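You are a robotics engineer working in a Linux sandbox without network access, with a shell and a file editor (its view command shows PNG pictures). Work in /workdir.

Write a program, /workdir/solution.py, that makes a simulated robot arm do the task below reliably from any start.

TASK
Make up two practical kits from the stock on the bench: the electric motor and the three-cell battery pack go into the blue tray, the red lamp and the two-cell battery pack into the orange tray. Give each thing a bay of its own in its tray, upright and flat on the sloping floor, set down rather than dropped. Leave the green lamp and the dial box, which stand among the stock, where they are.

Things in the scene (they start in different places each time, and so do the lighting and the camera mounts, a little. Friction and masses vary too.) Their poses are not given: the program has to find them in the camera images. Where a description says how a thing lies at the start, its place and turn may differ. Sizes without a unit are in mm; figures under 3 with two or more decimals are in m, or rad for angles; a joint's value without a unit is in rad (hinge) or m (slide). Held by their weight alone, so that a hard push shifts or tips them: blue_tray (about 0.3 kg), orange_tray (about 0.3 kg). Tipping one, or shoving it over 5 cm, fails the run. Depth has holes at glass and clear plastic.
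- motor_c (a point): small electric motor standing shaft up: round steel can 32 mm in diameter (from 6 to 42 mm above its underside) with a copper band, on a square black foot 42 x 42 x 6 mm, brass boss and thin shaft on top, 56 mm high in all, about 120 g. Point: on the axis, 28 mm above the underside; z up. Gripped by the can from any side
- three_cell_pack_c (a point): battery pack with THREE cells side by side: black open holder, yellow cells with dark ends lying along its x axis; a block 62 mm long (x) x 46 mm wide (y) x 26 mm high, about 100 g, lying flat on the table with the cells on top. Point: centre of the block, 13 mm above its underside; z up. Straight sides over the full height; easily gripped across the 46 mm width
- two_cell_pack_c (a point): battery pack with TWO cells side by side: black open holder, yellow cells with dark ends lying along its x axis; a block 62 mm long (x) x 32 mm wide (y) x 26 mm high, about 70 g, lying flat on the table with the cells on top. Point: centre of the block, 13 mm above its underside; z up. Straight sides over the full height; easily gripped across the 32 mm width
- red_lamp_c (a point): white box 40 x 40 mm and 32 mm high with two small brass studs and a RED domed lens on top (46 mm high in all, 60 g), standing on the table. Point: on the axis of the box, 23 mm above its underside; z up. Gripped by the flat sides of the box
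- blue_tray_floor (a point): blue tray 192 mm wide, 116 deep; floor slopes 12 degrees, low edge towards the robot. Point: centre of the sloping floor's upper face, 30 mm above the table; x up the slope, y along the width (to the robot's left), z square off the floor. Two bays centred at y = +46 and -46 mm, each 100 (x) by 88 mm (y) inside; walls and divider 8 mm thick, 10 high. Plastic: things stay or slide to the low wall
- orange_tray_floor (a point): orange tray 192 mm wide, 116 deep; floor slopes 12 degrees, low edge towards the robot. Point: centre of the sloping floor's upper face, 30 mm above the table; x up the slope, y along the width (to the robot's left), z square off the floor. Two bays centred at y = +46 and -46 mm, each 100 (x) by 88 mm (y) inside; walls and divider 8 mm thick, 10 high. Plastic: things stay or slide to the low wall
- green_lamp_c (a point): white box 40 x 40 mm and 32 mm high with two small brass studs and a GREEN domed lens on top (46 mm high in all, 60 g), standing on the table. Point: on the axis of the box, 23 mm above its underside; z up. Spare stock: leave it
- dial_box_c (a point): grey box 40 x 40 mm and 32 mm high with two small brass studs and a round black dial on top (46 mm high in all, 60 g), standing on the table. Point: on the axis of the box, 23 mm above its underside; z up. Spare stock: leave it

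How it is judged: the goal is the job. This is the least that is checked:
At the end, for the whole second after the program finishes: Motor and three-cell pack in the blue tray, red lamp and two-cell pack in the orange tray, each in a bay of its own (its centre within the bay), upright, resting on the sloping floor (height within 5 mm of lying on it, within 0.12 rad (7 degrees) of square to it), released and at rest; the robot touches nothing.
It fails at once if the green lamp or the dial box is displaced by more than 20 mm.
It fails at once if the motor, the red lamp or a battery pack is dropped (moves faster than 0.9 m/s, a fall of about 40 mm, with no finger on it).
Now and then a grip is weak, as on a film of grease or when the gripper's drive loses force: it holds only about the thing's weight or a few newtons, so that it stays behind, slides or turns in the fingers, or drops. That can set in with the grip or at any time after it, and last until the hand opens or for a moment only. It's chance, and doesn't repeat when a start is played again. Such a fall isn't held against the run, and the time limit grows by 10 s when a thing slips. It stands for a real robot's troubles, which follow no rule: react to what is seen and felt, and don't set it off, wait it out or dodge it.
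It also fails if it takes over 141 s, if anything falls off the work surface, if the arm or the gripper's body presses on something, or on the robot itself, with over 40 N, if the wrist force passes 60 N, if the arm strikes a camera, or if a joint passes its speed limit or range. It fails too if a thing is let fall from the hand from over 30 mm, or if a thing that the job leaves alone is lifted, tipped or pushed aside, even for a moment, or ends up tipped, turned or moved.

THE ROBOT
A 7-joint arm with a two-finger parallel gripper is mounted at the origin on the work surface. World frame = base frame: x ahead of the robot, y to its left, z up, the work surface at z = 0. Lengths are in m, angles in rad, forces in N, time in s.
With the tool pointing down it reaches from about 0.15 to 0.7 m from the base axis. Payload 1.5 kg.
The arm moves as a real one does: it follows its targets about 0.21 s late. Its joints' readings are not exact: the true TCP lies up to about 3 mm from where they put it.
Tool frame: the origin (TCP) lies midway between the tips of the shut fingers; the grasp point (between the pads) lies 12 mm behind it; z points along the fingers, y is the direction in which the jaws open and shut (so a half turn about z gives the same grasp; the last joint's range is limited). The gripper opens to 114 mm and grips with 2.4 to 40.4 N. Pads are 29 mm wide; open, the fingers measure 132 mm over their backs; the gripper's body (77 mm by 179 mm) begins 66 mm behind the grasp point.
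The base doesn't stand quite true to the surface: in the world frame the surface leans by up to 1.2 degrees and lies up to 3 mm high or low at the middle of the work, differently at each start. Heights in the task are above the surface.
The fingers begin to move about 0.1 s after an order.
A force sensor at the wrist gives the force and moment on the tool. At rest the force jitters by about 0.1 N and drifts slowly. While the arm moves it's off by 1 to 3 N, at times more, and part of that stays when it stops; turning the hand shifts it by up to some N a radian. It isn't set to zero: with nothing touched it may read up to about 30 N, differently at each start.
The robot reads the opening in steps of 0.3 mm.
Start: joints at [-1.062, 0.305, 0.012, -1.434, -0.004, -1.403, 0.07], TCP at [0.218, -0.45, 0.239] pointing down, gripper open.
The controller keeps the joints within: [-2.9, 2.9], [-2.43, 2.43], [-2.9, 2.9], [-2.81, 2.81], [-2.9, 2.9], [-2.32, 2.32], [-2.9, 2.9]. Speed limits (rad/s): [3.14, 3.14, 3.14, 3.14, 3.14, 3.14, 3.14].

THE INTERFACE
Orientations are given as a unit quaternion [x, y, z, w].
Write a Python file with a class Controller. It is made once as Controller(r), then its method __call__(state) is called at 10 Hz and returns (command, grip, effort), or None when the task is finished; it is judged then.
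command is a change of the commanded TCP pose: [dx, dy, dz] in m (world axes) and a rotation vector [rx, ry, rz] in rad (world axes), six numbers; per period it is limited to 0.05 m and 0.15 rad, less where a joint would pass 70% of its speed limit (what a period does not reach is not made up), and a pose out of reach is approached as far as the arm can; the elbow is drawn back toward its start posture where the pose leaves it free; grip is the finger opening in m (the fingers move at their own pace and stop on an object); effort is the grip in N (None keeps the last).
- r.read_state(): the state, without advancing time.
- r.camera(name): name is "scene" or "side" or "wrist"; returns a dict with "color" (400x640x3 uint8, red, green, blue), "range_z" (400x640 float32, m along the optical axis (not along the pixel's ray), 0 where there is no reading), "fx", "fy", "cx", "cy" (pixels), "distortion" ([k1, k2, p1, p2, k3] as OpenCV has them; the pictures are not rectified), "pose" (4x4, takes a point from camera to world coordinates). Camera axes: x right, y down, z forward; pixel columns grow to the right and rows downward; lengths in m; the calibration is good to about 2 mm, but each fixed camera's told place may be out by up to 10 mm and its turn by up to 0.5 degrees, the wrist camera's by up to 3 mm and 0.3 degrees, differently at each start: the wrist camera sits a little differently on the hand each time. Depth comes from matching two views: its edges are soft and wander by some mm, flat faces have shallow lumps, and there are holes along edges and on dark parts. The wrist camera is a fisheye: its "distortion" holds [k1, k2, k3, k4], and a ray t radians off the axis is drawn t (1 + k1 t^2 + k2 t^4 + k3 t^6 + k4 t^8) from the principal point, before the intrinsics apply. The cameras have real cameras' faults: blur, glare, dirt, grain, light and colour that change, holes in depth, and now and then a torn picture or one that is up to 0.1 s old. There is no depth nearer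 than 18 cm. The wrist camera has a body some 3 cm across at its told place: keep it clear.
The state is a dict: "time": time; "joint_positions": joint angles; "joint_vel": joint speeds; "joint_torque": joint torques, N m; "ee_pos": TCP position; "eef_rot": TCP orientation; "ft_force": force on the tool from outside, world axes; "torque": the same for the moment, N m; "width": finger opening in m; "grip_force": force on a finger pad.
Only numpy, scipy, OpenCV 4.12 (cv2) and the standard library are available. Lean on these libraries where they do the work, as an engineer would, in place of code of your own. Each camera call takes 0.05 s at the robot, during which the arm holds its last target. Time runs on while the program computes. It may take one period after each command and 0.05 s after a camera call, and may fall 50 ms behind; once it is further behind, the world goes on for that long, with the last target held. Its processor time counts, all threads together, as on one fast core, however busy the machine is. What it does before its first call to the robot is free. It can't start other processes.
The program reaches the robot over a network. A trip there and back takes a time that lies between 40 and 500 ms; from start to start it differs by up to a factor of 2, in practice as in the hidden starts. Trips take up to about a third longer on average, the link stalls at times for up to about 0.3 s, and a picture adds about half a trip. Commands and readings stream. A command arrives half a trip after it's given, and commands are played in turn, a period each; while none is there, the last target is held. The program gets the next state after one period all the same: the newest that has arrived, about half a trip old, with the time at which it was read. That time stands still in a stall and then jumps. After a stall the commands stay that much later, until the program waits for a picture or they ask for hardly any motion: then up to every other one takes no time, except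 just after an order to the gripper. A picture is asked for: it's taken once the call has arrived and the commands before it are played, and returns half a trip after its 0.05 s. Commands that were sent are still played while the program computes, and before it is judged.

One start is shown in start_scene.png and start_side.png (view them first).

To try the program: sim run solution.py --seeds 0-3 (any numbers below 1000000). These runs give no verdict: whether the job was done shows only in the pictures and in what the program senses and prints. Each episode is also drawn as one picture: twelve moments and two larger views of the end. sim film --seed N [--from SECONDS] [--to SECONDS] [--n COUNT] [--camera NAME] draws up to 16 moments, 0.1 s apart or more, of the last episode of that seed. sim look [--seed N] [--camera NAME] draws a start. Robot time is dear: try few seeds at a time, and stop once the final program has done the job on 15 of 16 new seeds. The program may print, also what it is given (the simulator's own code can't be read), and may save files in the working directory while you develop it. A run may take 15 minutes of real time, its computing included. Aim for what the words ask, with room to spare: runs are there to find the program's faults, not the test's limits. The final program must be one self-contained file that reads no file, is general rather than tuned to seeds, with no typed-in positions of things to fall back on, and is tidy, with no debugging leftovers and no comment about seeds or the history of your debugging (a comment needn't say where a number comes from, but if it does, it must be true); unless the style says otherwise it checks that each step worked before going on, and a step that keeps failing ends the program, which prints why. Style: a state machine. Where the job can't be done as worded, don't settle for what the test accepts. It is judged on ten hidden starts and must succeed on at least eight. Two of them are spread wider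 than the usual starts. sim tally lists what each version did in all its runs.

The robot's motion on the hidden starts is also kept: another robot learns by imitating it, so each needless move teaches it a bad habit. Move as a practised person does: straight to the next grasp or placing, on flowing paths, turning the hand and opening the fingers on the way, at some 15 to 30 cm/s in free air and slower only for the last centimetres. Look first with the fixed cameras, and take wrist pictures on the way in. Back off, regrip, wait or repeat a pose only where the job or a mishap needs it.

View /workdir/start_scene.png

View /workdir/start_side.png

```bash
cd /workdir; ls -la; sim --help; sim run --help; sim look --help; sim film --help; nproc; python3 -V; python3 -c "import numpy,scipy,cv2;print(numpy.__version__,scipy.__version__,cv2.__version__)"; pip list 2>/dev/null
```

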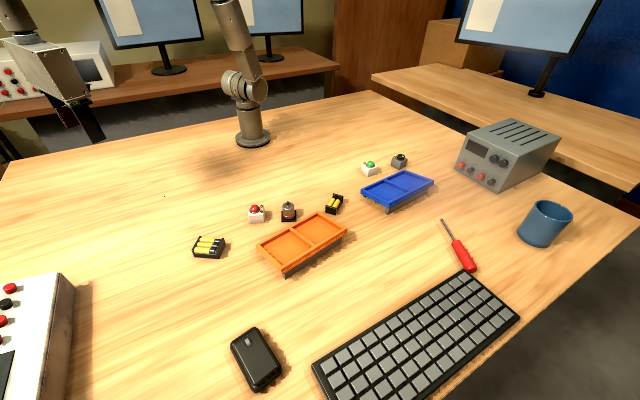

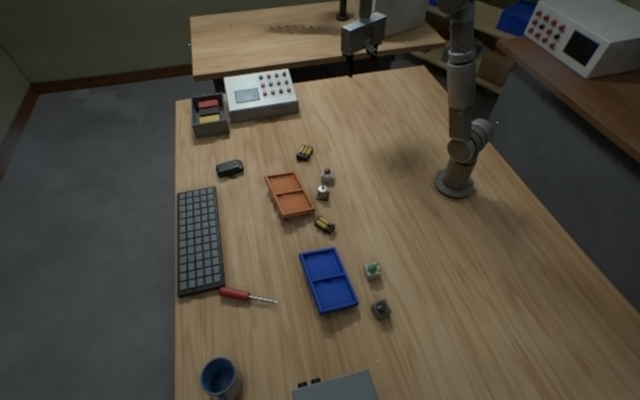

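```text
total 596
drwxr-xr-x  3 agent agent   4096 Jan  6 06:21 .
drwxr-xr-x 23 root  root    4096 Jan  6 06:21 ..
drwxr-xr-x  2 agent agent   4096 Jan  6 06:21 pics
-rw-r--r--  1 agent agent 326846 Jan  1  1970 start_scene.png
-rw-r--r--  1 agent agent 267133 Jan  1  1970 start_side.png
usage: sim [-h] {run,look,film,tally} ...

positional arguments:
  {run,look,film,tally}

options:
  -h, --help            show this help message and exit
usage: sim run [-h] [--seeds SEEDS] [--film] program

positional arguments:
  program

options:
  -h, --help     show this help message and exit
  --seeds SEEDS
  --film
usage: sim look [-h] [--seed SEED] [--camera CAMERA]

options:
  -h, --help       show this help message and exit
  --seed SEED
  --camera CAMERA
usage: sim film [-h] [--seed SEED] [--from START] [--to STOP] [--n N]
                [--camera CAMERA]

options:
  -h, --help       show this help message and exit
  --seed SEED
  --from START
  --to STOP
  --n N
  --camera CAMERA
4
Python 3.13.15
2.3.5 1.16.1 4.12.0
```

```bash
cd /workdir; for s in 1 2 3 4 5 6; do sim look --seed $s; done; sim look --seed 1 --camera wrist; ls pics; sim tally
```

```text
picture: /workdir/pics/look_1.png
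picture: /workdir/pics/look_2.png
picture: /workdir/pics/look_3.png
picture: /workdir/pics/look_4.png
picture: /workdir/pics/look_5.png
picture: /workdir/pics/look_6.png
picture: /workdir/pics/look_7.png
look_1.png
look_2.png
look_3.png
look_4.png
look_5.png
look_6.png
look_7.png
no runs yet
```

```bash
cd /workdir; python3 -c "
import cv2,numpy as np
I=[cv2.imread(f'pics/look_{i}.png') for i in range(1,8)]
print([i.shape for i in I])
cv2.imwrite('m.png',np.vstack([np.hstack(I[0:2]),np.hstack(I[2:4]),np.hstack(I[4:6])]))"
```

View /workdir/m.png

View /workdir/pics/look_7.png

```text
[(400, 640, 3), (400, 640, 3), (400, 640, 3), (400, 640, 3), (400, 640, 3), (400, 640, 3), (400, 640, 3)]
```

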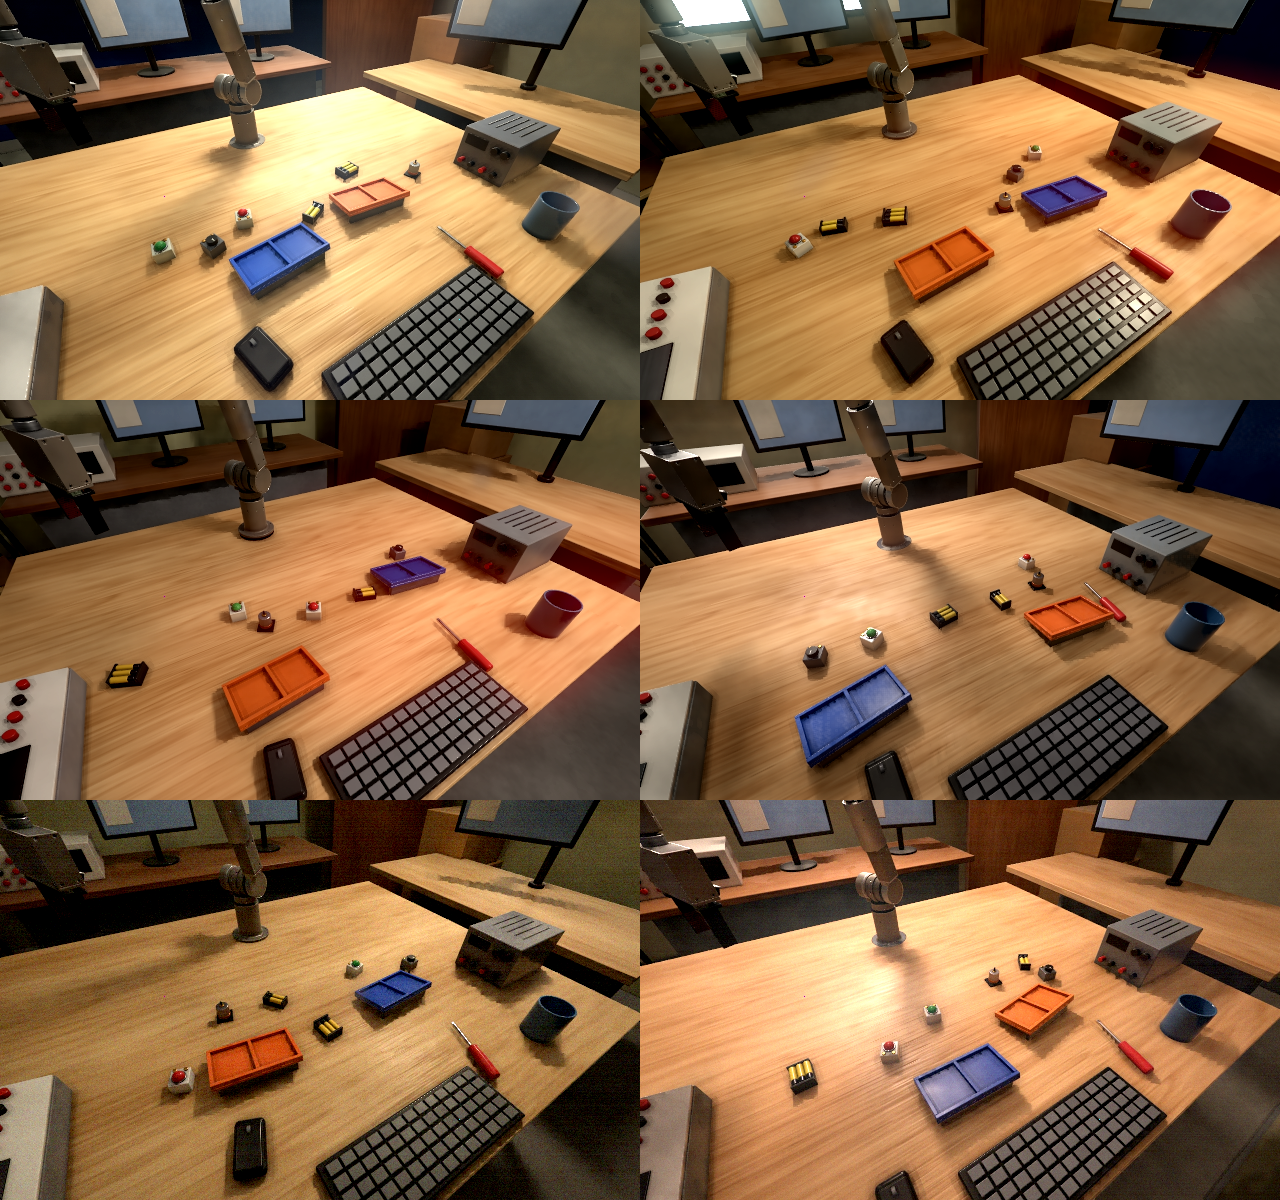

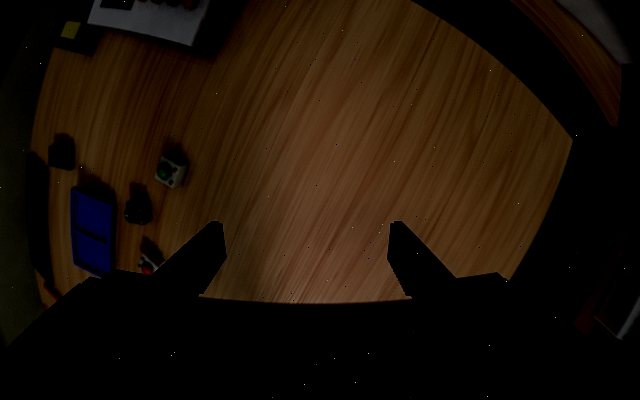

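```bash
cd /workdir; mkdir -p data; cat > cap.py <<'E'
import numpy as np, pickle, os, time
class Controller:
    def __init__(s,r): s.r=r
    def __call__(s,st):
        out={'state':st,'frames':[]}
        for n in ['scene','side','scene','side','wrist']:
            f=s.r.camera(n); out['frames'].append((n,f)); print(n,s.r.read_state()['time'])
        k=len(os.listdir('/workdir/data'))
        pickle.dump(out,open(f'/workdir/data/s_{time.time():.3f}.pkl','wb'))
        return None
E
time sim run cap.py --seeds 0-1; ls data; python3 -c "
import pickle,glob,numpy as np
np.set_printoptions(precision=4,suppress=True)
d=pickle.load(open(sorted(glob.glob('data/*'))[0],'rb'))
print(d['state'])
for n,f in d['frames']: print(n,{k:v for k,v in f.items() if k not in('color','range_z')})"
```

```text
seed 0: ran (2.13 s)
  peaks (forces smoothed over 0.04 s; joint_speed as a share of its limit): {'wrist_N': 0.2, 'joint_speed': 0.01}
  printed:
    scene 0.1333
    side 0.3
    scene 0.4583
    side 0.625
    wrist 0.7917
seed 1: ran (2.42 s)
  peaks (forces smoothed over 0.04 s; joint_speed as a share of its limit): {'wrist_N': 0.61, 'joint_speed': 0.01}
  printed:
    scene 0.1667
    side 0.3917
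    scene 0.6083
    side 0.8333
    wrist 1.0583
2 run
s_1799216596.614.pkl
s_1799216597.571.pkl
{'time': 0.0, 'joint_positions': array([-1.0646,  0.3049,  0.0142, -1.4339, -0.0009, -1.4002,  0.0678]), 'joint_vel': array([-0.0013, -0.0006,  0.0022,  0.0026, -0.0043, -0.0022, -0.0066]), 'joint_torque': array([  0.2603, -19.7574,  -0.4236,  10.5929,  -0.3451,  -0.1963,
         0.0046]), 'ee_pos': array([ 0.219 , -0.4505,  0.2383]), 'eef_rot': array([ 0.8476, -0.5306,  0.0019, -0.0009]), 'ft_force': array([  2.1655, -13.1853,  -6.0613]), 'torque': array([ 0.0354, -0.0026,  0.0037]), 'grip_force': 0.0, 'width': 0.11416299999999999}
scene {'fx': 275.22222222222223, 'fy': 275.22222222222223, 'cx': 319.5, 'cy': 199.5, 'distortion': array([-0.0033,  0.0014,  0.    ,  0.    ,  0.    ]), 'pose': array([[ 0.5389,  0.5315, -0.6535,  0.9813],
       [ 0.8423, -0.3404,  0.4178, -0.2909],
       [-0.0004, -0.7756, -0.6312,  0.5007],
       [ 0.    ,  0.    ,  0.    ,  1.    ]])}
side {'fx': 352.73333333333335, 'fy': 352.73333333333335, 'cx': 319.5, 'cy': 199.5, 'distortion': array([-0.05,  0.06,  0.  ,  0.  ,  0.  ]), 'pose': array([[-0.9674,  0.1908, -0.1668,  0.7078],
       [ 0.2534,  0.7368, -0.6268,  0.7229],
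       [ 0.0033, -0.6487, -0.7611,  0.9318],
       [ 0.    ,  0.    ,  0.    ,  1.    ]])}
scene {'fx': 275.22222222222223, 'fy': 275.22222222222223, 'cx': 319.5, 'cy': 199.5, 'distortion': array([-0.0033,  0.0014,  0.    ,  0.    ,  0.    ]), 'pose': array([[ 0.5389,  0.5315, -0.6535,  0.9813],
       [ 0.8423, -0.3404,  0.4178, -0.2909],
       [-0.0004, -0.7756, -0.6312,  0.5007],
       [ 0.    ,  0.    ,  0.    ,  1.    ]])}
side {'fx': 352.73333333333335, 'fy': 352.73333333333335, 'cx': 319.5, 'cy': 199.5, 'distortion': array([-0.05,  0.06,  0.  ,  0.  ,  0.  ]), 'pose': array([[-0.9674,  0.1908, -0.1668,  0.7078],
       [ 0.2534,  0.7368, -0.6268,  0.7229],
       [ 0.0033, -0.6487, -0.7611,  0.9318],
       [ 0.    ,  0.    ,  0.    ,  1.    ]])}
wrist {'fx': 265.145, 'fy': 265.475, 'cx': 315.96, 'cy': 198.75, 'distortion': array([-0.0184, -0.0012, -0.0013,  0.    ]), 'pose': array([[-0.8995, -0.4239, -0.1057,  0.244 ],
       [-0.4368,  0.8711,  0.2243, -0.5175],
       [-0.003 ,  0.2479, -0.9688,  0.4031],
       [ 0.    ,  0.    ,  0.    ,  1.    ]])}

real	0m13.964s
user	0m0.060s
sys	0m0.034s
```

```bash
cd /workdir; sim run cap.py --seeds 2-15 | grep -v -e scene -e side -e printed -e peaks; cd data; i=0; for f in $(ls s_*|sort); do mv $f f$(printf %02d $i).pkl; i=$((i+1)); done; ls; cd ..
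cat > util.py <<'E'
import pickle,glob,numpy as np,cv2
np.set_printoptions(precision=4,suppress=True,linewidth=150)
def load(i): return pickle.load(open(f'/workdir/data/f{i:02d}.pkl','rb'))
def cloud(f,fish=False):
    K=np.array([[f['fx'],0,f['cx']],[0,f['fy'],f['cy']],[0,0,1]])
    uv=np.stack(np.meshgrid(np.arange(640.),np.arange(400.)),-1).reshape(-1,1,2)
    n=(cv2.fisheye.undistortPoints(uv,K,np.array(f['distortion'])) if fish else cv2.undistortPoints(uv,K,np.array(f['distortion']))).reshape(400,640,2)
    P=np.dstack([n,np.ones((400,640))])*f['range_z'][...,None]
    return P@f['pose'][:3,:3].T+f['pose'][:3,3]
E
python3 -c "
from util import *
d=load(0);R=[]
for n,f in d['frames'][:2]+d['frames'][4:]:
    P=cloud(f,n=='wrist');z=P[...,2]
    c=cv2.applyColorMap(np.clip((z+.02)/.09*255,0,255).astype('uint8'),cv2.COLORMAP_TURBO);c[f['range_z']==0]=0
    R.append(np.hstack([f['color'][...,::-1],c]))
cv2.imwrite('m.png',np.vstack(R))"
```

View /workdir/m.png

```text
seed 2: ran (2.34 s)
    wrist 0.9917
seed 3: ran (2.64 s)
    wrist 1.2667
seed 4: ran (2.24 s)
    wrist 0.9
seed 5: ran (2.13 s)
    wrist 0.7917
seed 6: ran (2.58 s)
    wrist 1.2083
seed 7: ran (2.5 s)
    wrist 1.1417
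seed 8: ran (2.66 s)
    wrist 1.2833
seed 9: ran (2.28 s)
    wrist 0.925
seed 10: ran (2.33 s)
    wrist 0.9833
seed 11: ran (2.19 s)
    wrist 0.85
seed 12: ran (2.54 s)
    wrist 1.175
seed 13: ran (2.48 s)
    wrist 1.125
seed 14: ran (2.52 s)
    wrist 1.1583
seed 15: ran (2.44 s)
    wrist 1.0833
14 run
f00.pkl
f01.pkl
f02.pkl
f03.pkl
f04.pkl
f05.pkl
f06.pkl
f07.pkl
f08.pkl
f09.pkl
f10.pkl
f11.pkl
f12.pkl
f13.pkl
f14.pkl
f15.pkl
```

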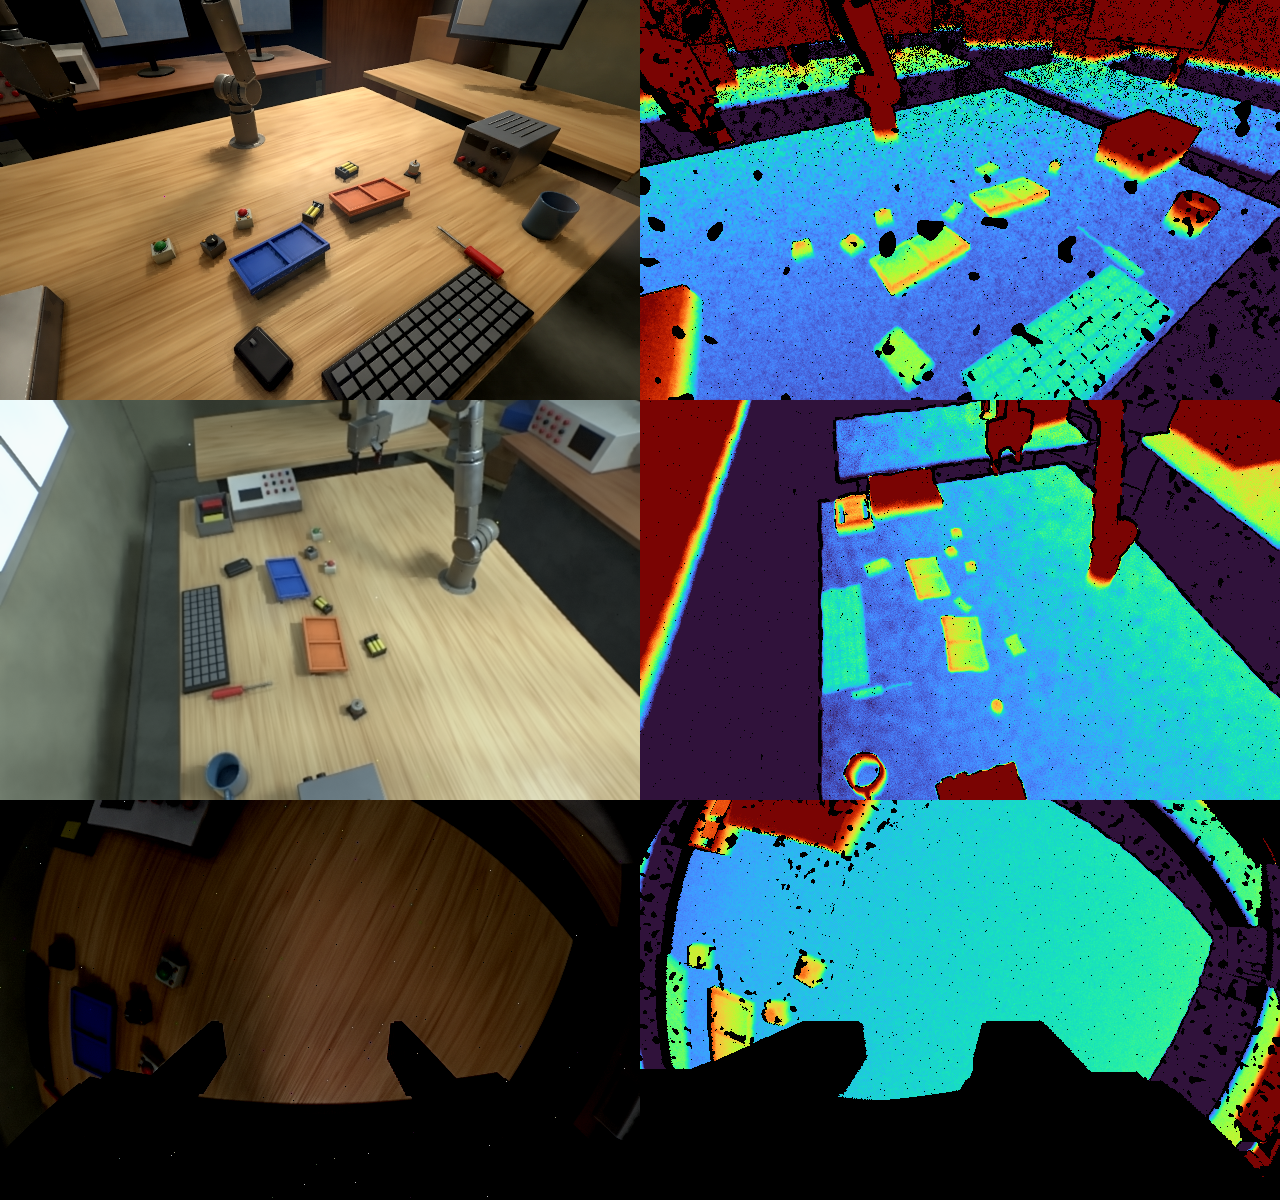

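```bash
cd /workdir; cat >> util.py <<'E'
def plane(P,ok):
    m=ok&(P[...,0]>0.1)&(P[...,0]<0.75)&(abs(P[...,1])<0.55)&(abs(P[...,2])<0.04)
    Q=P[m][::5];A=np.c_[Q[:,:2],np.ones(len(Q))];w=np.ones(len(Q),bool)
    for t in(.015,.008,.005,.004,.004):
        c=np.linalg.lstsq(A[w],Q[w,2],rcond=None)[0];w=abs(A@c-Q[:,2])<t
    return c,np.std((A@c-Q[:,2])[w])
E
python3 -c "
from util import *
R=[]
for i in range(16):
  d=load(i);row=[]
  for n,f in d['frames'][:2]+d['frames'][4:]:
    P=cloud(f,n=='wrist');ok=f['range_z']>0;c,s=plane(P,ok);print(i,n,c,'z@mid %.4f'%(c@[.45,0,1]),'%.4f'%s, f['pose'][:3,3])
    if n=='wrist':continue
    h=P[...,2]-P[...,:2]@c[:2]-c[2]
    m=ok&(h>0.008)&(h<.08)
    img=np.zeros((300,500,3),'uint8')+90
    u=((P[m][:,1]+.5)/.002).astype(int);v=((P[m][:,0]-.15)/.002).astype(int);o=np.argsort(h[m])
    for k in o:
      if 0<=u[k]<500 and 0<=v[k]<300: img[v[k]:v[k]+2,u[k]:u[k]+2]=f['color'][m][k,::-1] if 0 else 0
    col=f['color'][m][:,::-1]
    for k in o:
      if 0<=u[k]<500 and 0<=v[k]<300: img[v[k]:v[k]+2,u[k]:u[k]+2]=col[k]
    row.append(img)
  R.append(np.hstack(row))
cv2.imwrite('m.png',np.hstack([np.vstack(R[:4]),np.vstack(R[4:8])]))
cv2.imwrite('m2.png',np.hstack([np.vstack(R[8:12]),np.vstack(R[12:])]))"
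```

View /workdir/m.png

View /workdir/m2.png

```text
0 scene [-0.0155  0.0035  0.0041] z@mid -0.0029 0.0017 [ 0.9813 -0.2909  0.5007]
0 side [-0.0211 -0.0026  0.0086] z@mid -0.0009 0.0019 [0.7078 0.7229 0.9318]
0 wrist [-0.0147 -0.002   0.0094] z@mid 0.0028 0.0009 [ 0.244  -0.5175  0.4031]
1 scene [-0.0069  0.0176  0.017 ] z@mid 0.0139 0.0017 [ 0.9686 -0.2773  0.5499]
1 side [-0.0076  0.0152  0.0007] z@mid -0.0027 0.0019 [0.6929 0.6977 0.9314]
1 wrist [0.0046 0.0113 0.0035] z@mid 0.0056 0.0009 [ 0.2461 -0.5154  0.4009]
2 scene [-0.0047  0.0139  0.0033] z@mid 0.0012 0.0017 [ 0.9768 -0.29    0.5287]
2 side [ 0.0007  0.0213 -0.0057] z@mid -0.0054 0.0019 [0.6735 0.7019 0.9548]
2 wrist [ 0.001   0.0143 -0.0018] z@mid -0.0014 0.0009 [ 0.2459 -0.5151  0.4007]
3 scene [-0.0163 -0.0024  0.0184] z@mid 0.0111 0.0018 [ 0.9904 -0.2506  0.5351]
3 side [-0.0163  0.0001  0.0031] z@mid -0.0042 0.0019 [0.7189 0.6968 0.9487]
3 wrist [-0.0097 -0.0043  0.0052] z@mid 0.0008 0.0009 [ 0.2447 -0.518   0.4004]
4 scene [ 0.0212  0.0031 -0.0188] z@mid -0.0093 0.0018 [ 0.9763 -0.2794  0.5392]
4 side [ 0.0209 -0.0021 -0.0082] z@mid 0.0012 0.0019 [0.6537 0.7304 0.9284]
4 wrist [ 0.023   0.0057 -0.0122] z@mid -0.0018 0.0010 [ 0.2467 -0.5161  0.403 ]
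5 scene [ 0.004   0.0222 -0.0059] z@mid -0.0041 0.0017 [ 0.9845 -0.2692  0.5296]
5 side [ 0.0098  0.0173 -0.0145] z@mid -0.0101 0.0019 [0.6863 0.7149 0.9683]
5 wrist [ 0.003   0.0102 -0.0032] z@mid -0.0018 0.0009 [ 0.2461 -0.5153  0.4009]
6 scene [-0.0113  0.0046  0.0111] z@mid 0.0061 0.0018 [ 0.9787 -0.2755  0.5372]
6 side [-0.0077  0.003   0.0047] z@mid 0.0013 0.0019 [0.7045 0.7091 0.9396]
6 wrist [-0.0119  0.0032  0.0133] z@mid 0.0079 0.0009 [ 0.2439 -0.5172  0.4029]
7 scene [-0.0112 -0.0004  0.0059] z@mid 0.0009 0.0017 [ 0.9804 -0.2583  0.5161]
7 side [-0.0176 -0.0002 -0.0047] z@mid -0.0126 0.0019 [0.7176 0.7325 0.9336]
7 wrist [-0.0112 -0.0132  0.0046] z@mid -0.0004 0.0009 [ 0.2436 -0.5174  0.403 ]
8 scene [-0.0025 -0.0078 -0.0028] z@mid -0.0039 0.0017 [ 1.0075 -0.2687  0.5051]
8 side [-0.0098 -0.0059  0.0048] z@mid 0.0004 0.0019 [0.7128 0.709  0.9595]
8 wrist [-0.008  -0.0046  0.0027] z@mid -0.0009 0.0009 [ 0.2438 -0.5165  0.4009]
9 scene [0.004  0.0187 0.0021] z@mid 0.0039 0.0017 [ 0.9568 -0.2933  0.5098]
9 side [ 0.0092  0.0163 -0.0035] z@mid 0.0006 0.0019 [0.6643 0.6905 0.958 ]
9 wrist [ 0.0086  0.0159 -0.0002] z@mid 0.0036 0.0010 [ 0.2464 -0.5164  0.4031]
10 scene [-0.0097  0.0114  0.0086] z@mid 0.0043 0.0017 [ 0.9787 -0.2667  0.5267]
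10 side [-0.0178  0.0135  0.0055] z@mid -0.0025 0.0019 [0.7225 0.723  0.9668]
10 wrist [-0.0097  0.0059  0.0095] z@mid 0.0051 0.0009 [ 0.2442 -0.5169  0.4028]
11 scene [ 0.0186 -0.014  -0.0171] z@mid -0.0088 0.0018 [ 0.967  -0.2568  0.552 ]
11 side [ 0.0118 -0.011  -0.001 ] z@mid 0.0043 0.0019 [0.6617 0.7383 0.9528]
11 wrist [ 0.0167 -0.0102 -0.005 ] z@mid 0.0025 0.0009 [ 0.2464 -0.516   0.4029]
12 scene [-0.0075  0.0039  0.0033] z@mid -0.0001 0.0017 [ 0.9968 -0.2699  0.5307]
12 side [-0.0189  0.0061  0.0142] z@mid 0.0057 0.0019 [0.6903 0.7093 0.9573]
12 wrist [-0.0111 -0.0006  0.0057] z@mid 0.0007 0.0009 [ 0.2442 -0.5171  0.4029]
13 scene [ 0.0039 -0.0084 -0.0059] z@mid -0.0042 0.0017 [ 0.9582 -0.2502  0.5348]
13 side [ 0.0076 -0.0045 -0.0026] z@mid 0.0008 0.0019 [0.6933 0.7119 0.9619]
13 wrist [ 0.0052 -0.0102 -0.0076] z@mid -0.0052 0.0009 [ 0.2454 -0.5168  0.3983]
14 scene [ 0.005   0.0213 -0.009 ] z@mid -0.0067 0.0017 [ 0.9672 -0.3031  0.5122]
14 side [-0.0003  0.0153 -0.0049] z@mid -0.0050 0.0019 [0.6837 0.7072 0.9611]
14 wrist [ 0.0051  0.0176 -0.001 ] z@mid 0.0013 0.0010 [ 0.2459 -0.5155  0.401 ]
15 scene [ 0.0106  0.0001 -0.005 ] z@mid -0.0003 0.0017 [ 0.9811 -0.2742  0.5336]
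15 side [ 0.0125 -0.0099 -0.0097] z@mid -0.0041 0.0019 [0.6747 0.7121 0.9357]
15 wrist [ 0.0131 -0.0098 -0.0044] z@mid 0.0015 0.0009 [ 0.246  -0.5155  0.4009]
```

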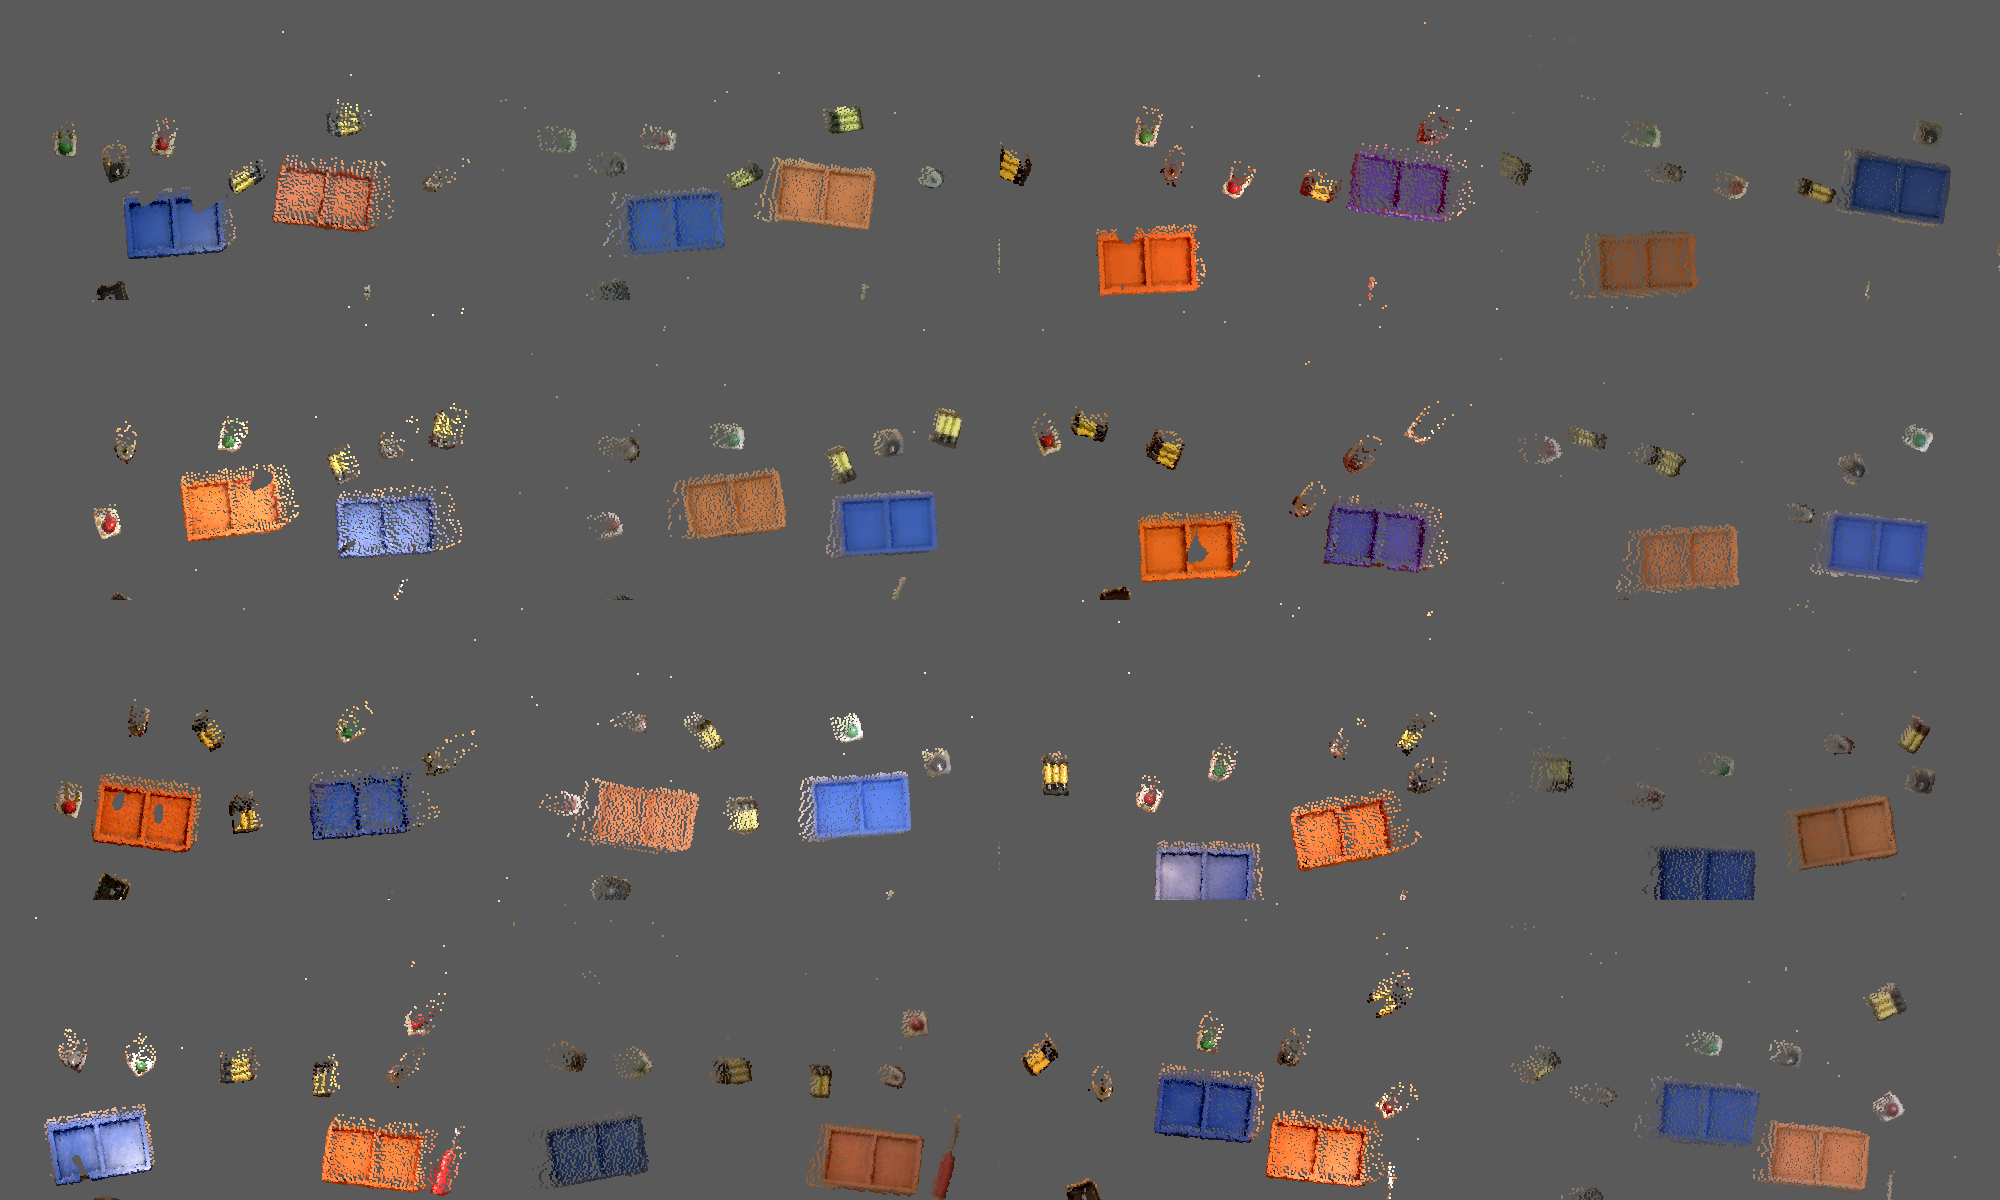

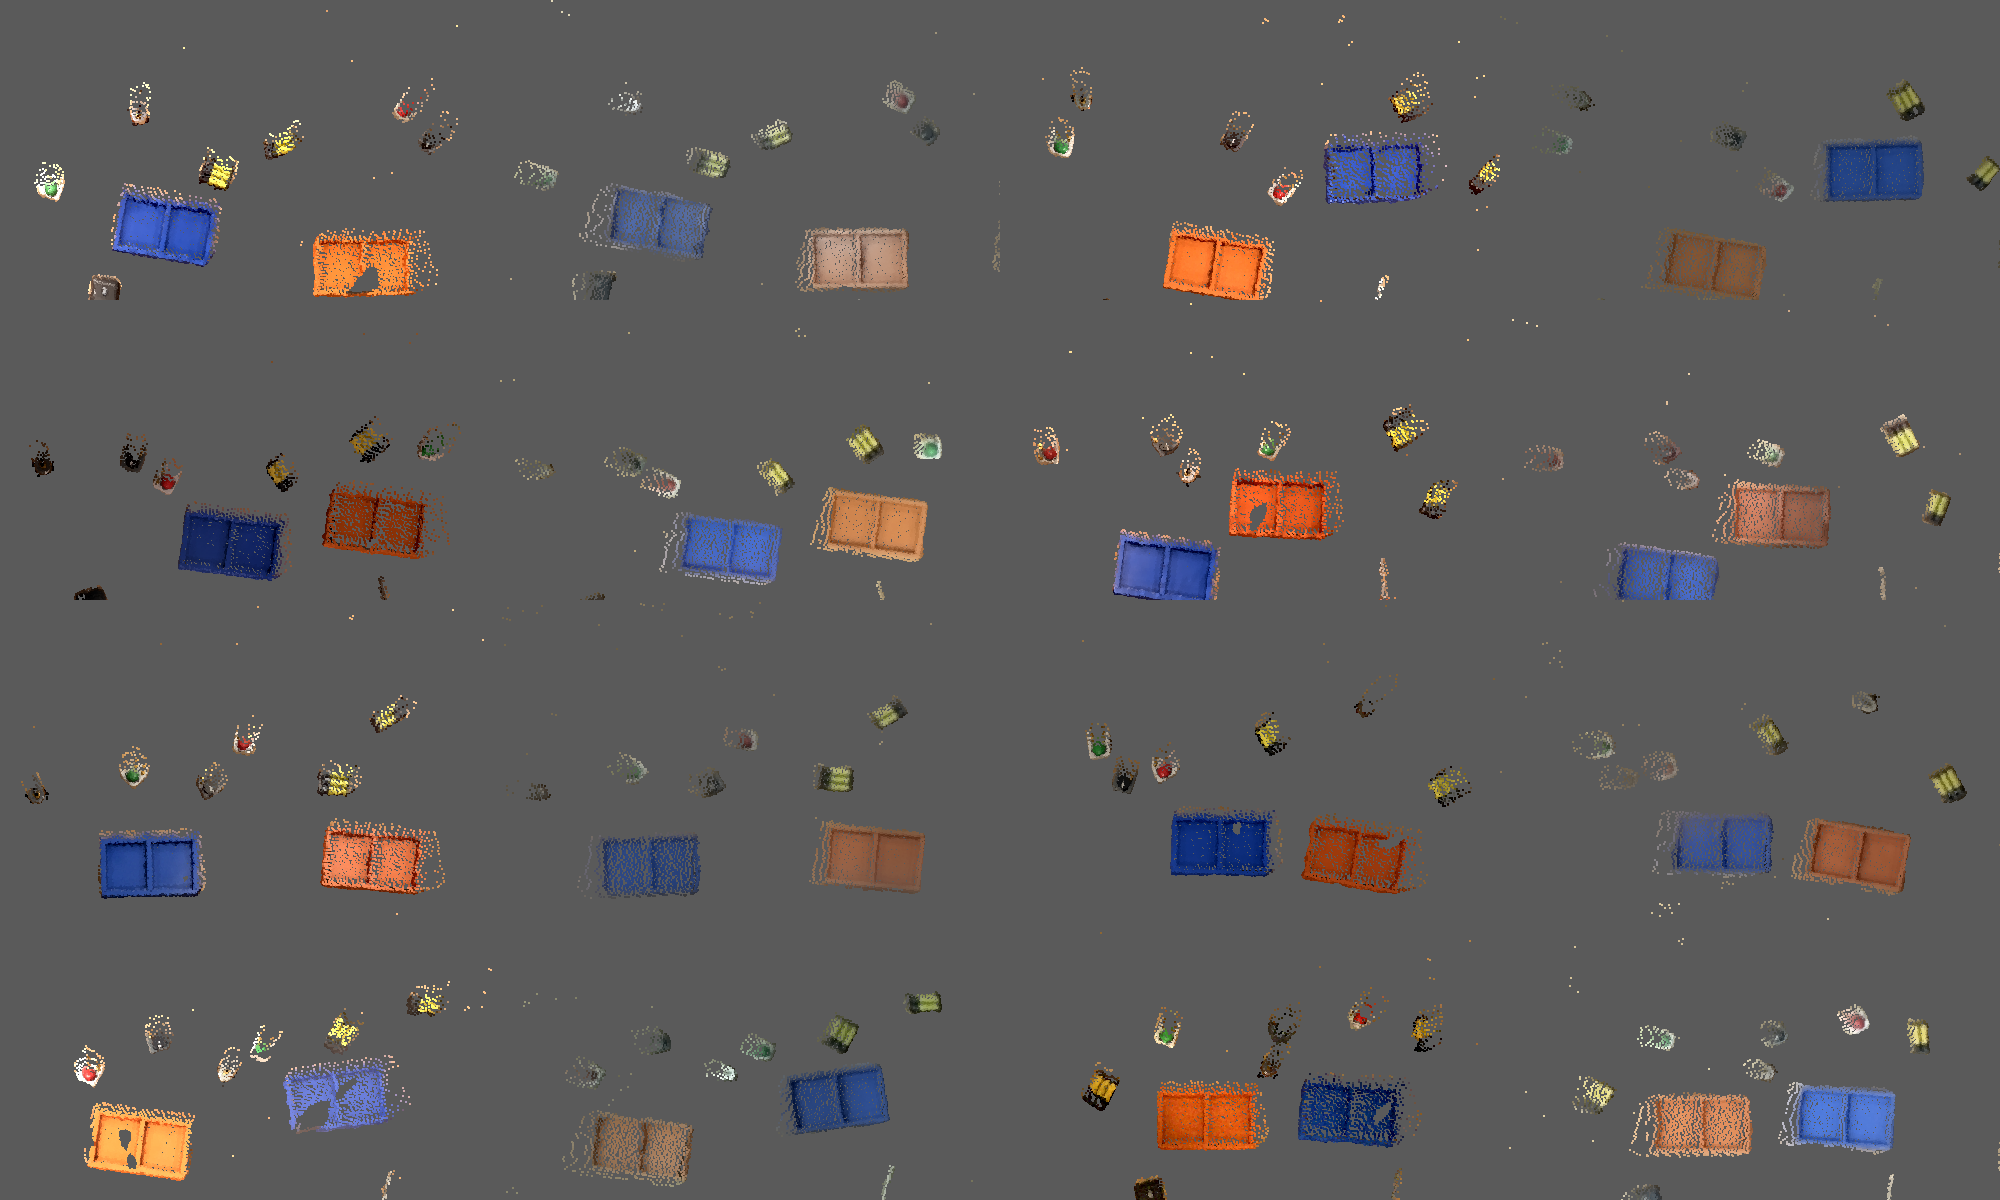

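```bash
cd /workdir; mkdir -p sv; cat > survey.py <<'E'
import numpy as np, pickle, time
from scipy.spatial.transform import Rotation as R
def ori(yaw,tilt=0): return R.from_euler('y',-tilt)*R.from_euler('z',yaw)*R.from_euler('x',np.pi)
class Controller:
    def __init__(s,r): s.r=r; s.log=[]; s.fr=[]; s.g=s.run(); s.w=.114
    def shot(s,n,tag):
        f=s.r.camera(n); s.fr.append((n,f,tag,s.r.read_state()))
    def move(s,p,q,v=.25):
        p=np.array(p);d=p-s.p;rv=(q*s.q.inv()).as_rotvec();n=int(max(np.linalg.norm(d)/v,np.linalg.norm(rv)/1.0)*15)+2
        u=np.linspace(0,1,n+1);u=u*u*(3-2*u)
        for k in np.diff(u):
            s.p=s.p+d*k;s.q=R.from_rotvec(rv*k)*s.q
            yield np.r_[d*k,rv*k]
    def wait(s,n):
        for i in range(n): yield np.zeros(6)
    def run(s):
        s.p=s.st['ee_pos'].copy();s.q=R.from_quat(s.st['eef_rot'])
        s.shot('scene','');s.shot('side','')
        s.w=.07
        for p,q in [((.42,-.3,.13),ori(0)),((.42,-.05,.13),ori(.8)),((.42,.15,.13),ori(-.6)),((.42,.35,.10),ori(0)),((.62,.25,.13),ori(0,.21)),((.71,-.25,.12),ori(0,.21))]:
            yield from s.move(p,q)
            s.shot('wrist','arrive')
            yield from s.wait(6)
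            s.shot('wrist','still')
        s.w=0
        yield from s.move((.45,-.1,.15),ori(1.5))
        s.shot('wrist','arrive')
        yield from s.wait(6)
        s.shot('wrist','still');s.shot('scene','');s.shot('side','')
    def __call__(s,st):
        s.st=st
        c=next(s.g,None)
        if c is None:
            pickle.dump((s.log,s.fr),open(f'/workdir/sv/{time.time():.3f}.pkl','wb'));return None
        s.log.append((st,s.p.copy(),s.q.as_quat(),s.w))
        return c,s.w,20
E
sim run survey.py --seeds 2-3; ls sv pics
```

```text
seed 2: ran (23.67 s)
  peaks (forces smoothed over 0.04 s; joint_speed as a share of its limit): {'wrist_N': 1.0, 'joint_speed': 0.39}
seed 3: ran (24.68 s)
  peaks (forces smoothed over 0.04 s; joint_speed as a share of its limit): {'wrist_N': 0.98, 'joint_speed': 0.39}
seed 2 drawn, picture: /workdir/pics/film_18_2.png
seed 3 drawn, picture: /workdir/pics/film_18_3.png
2 run
pics:
film_18_2.png
film_18_3.png
look_1.png
look_2.png
look_3.png
look_4.png
look_5.png
look_6.png
look_7.png

sv:
1799216847.369.pkl
1799216850.929.pkl
```

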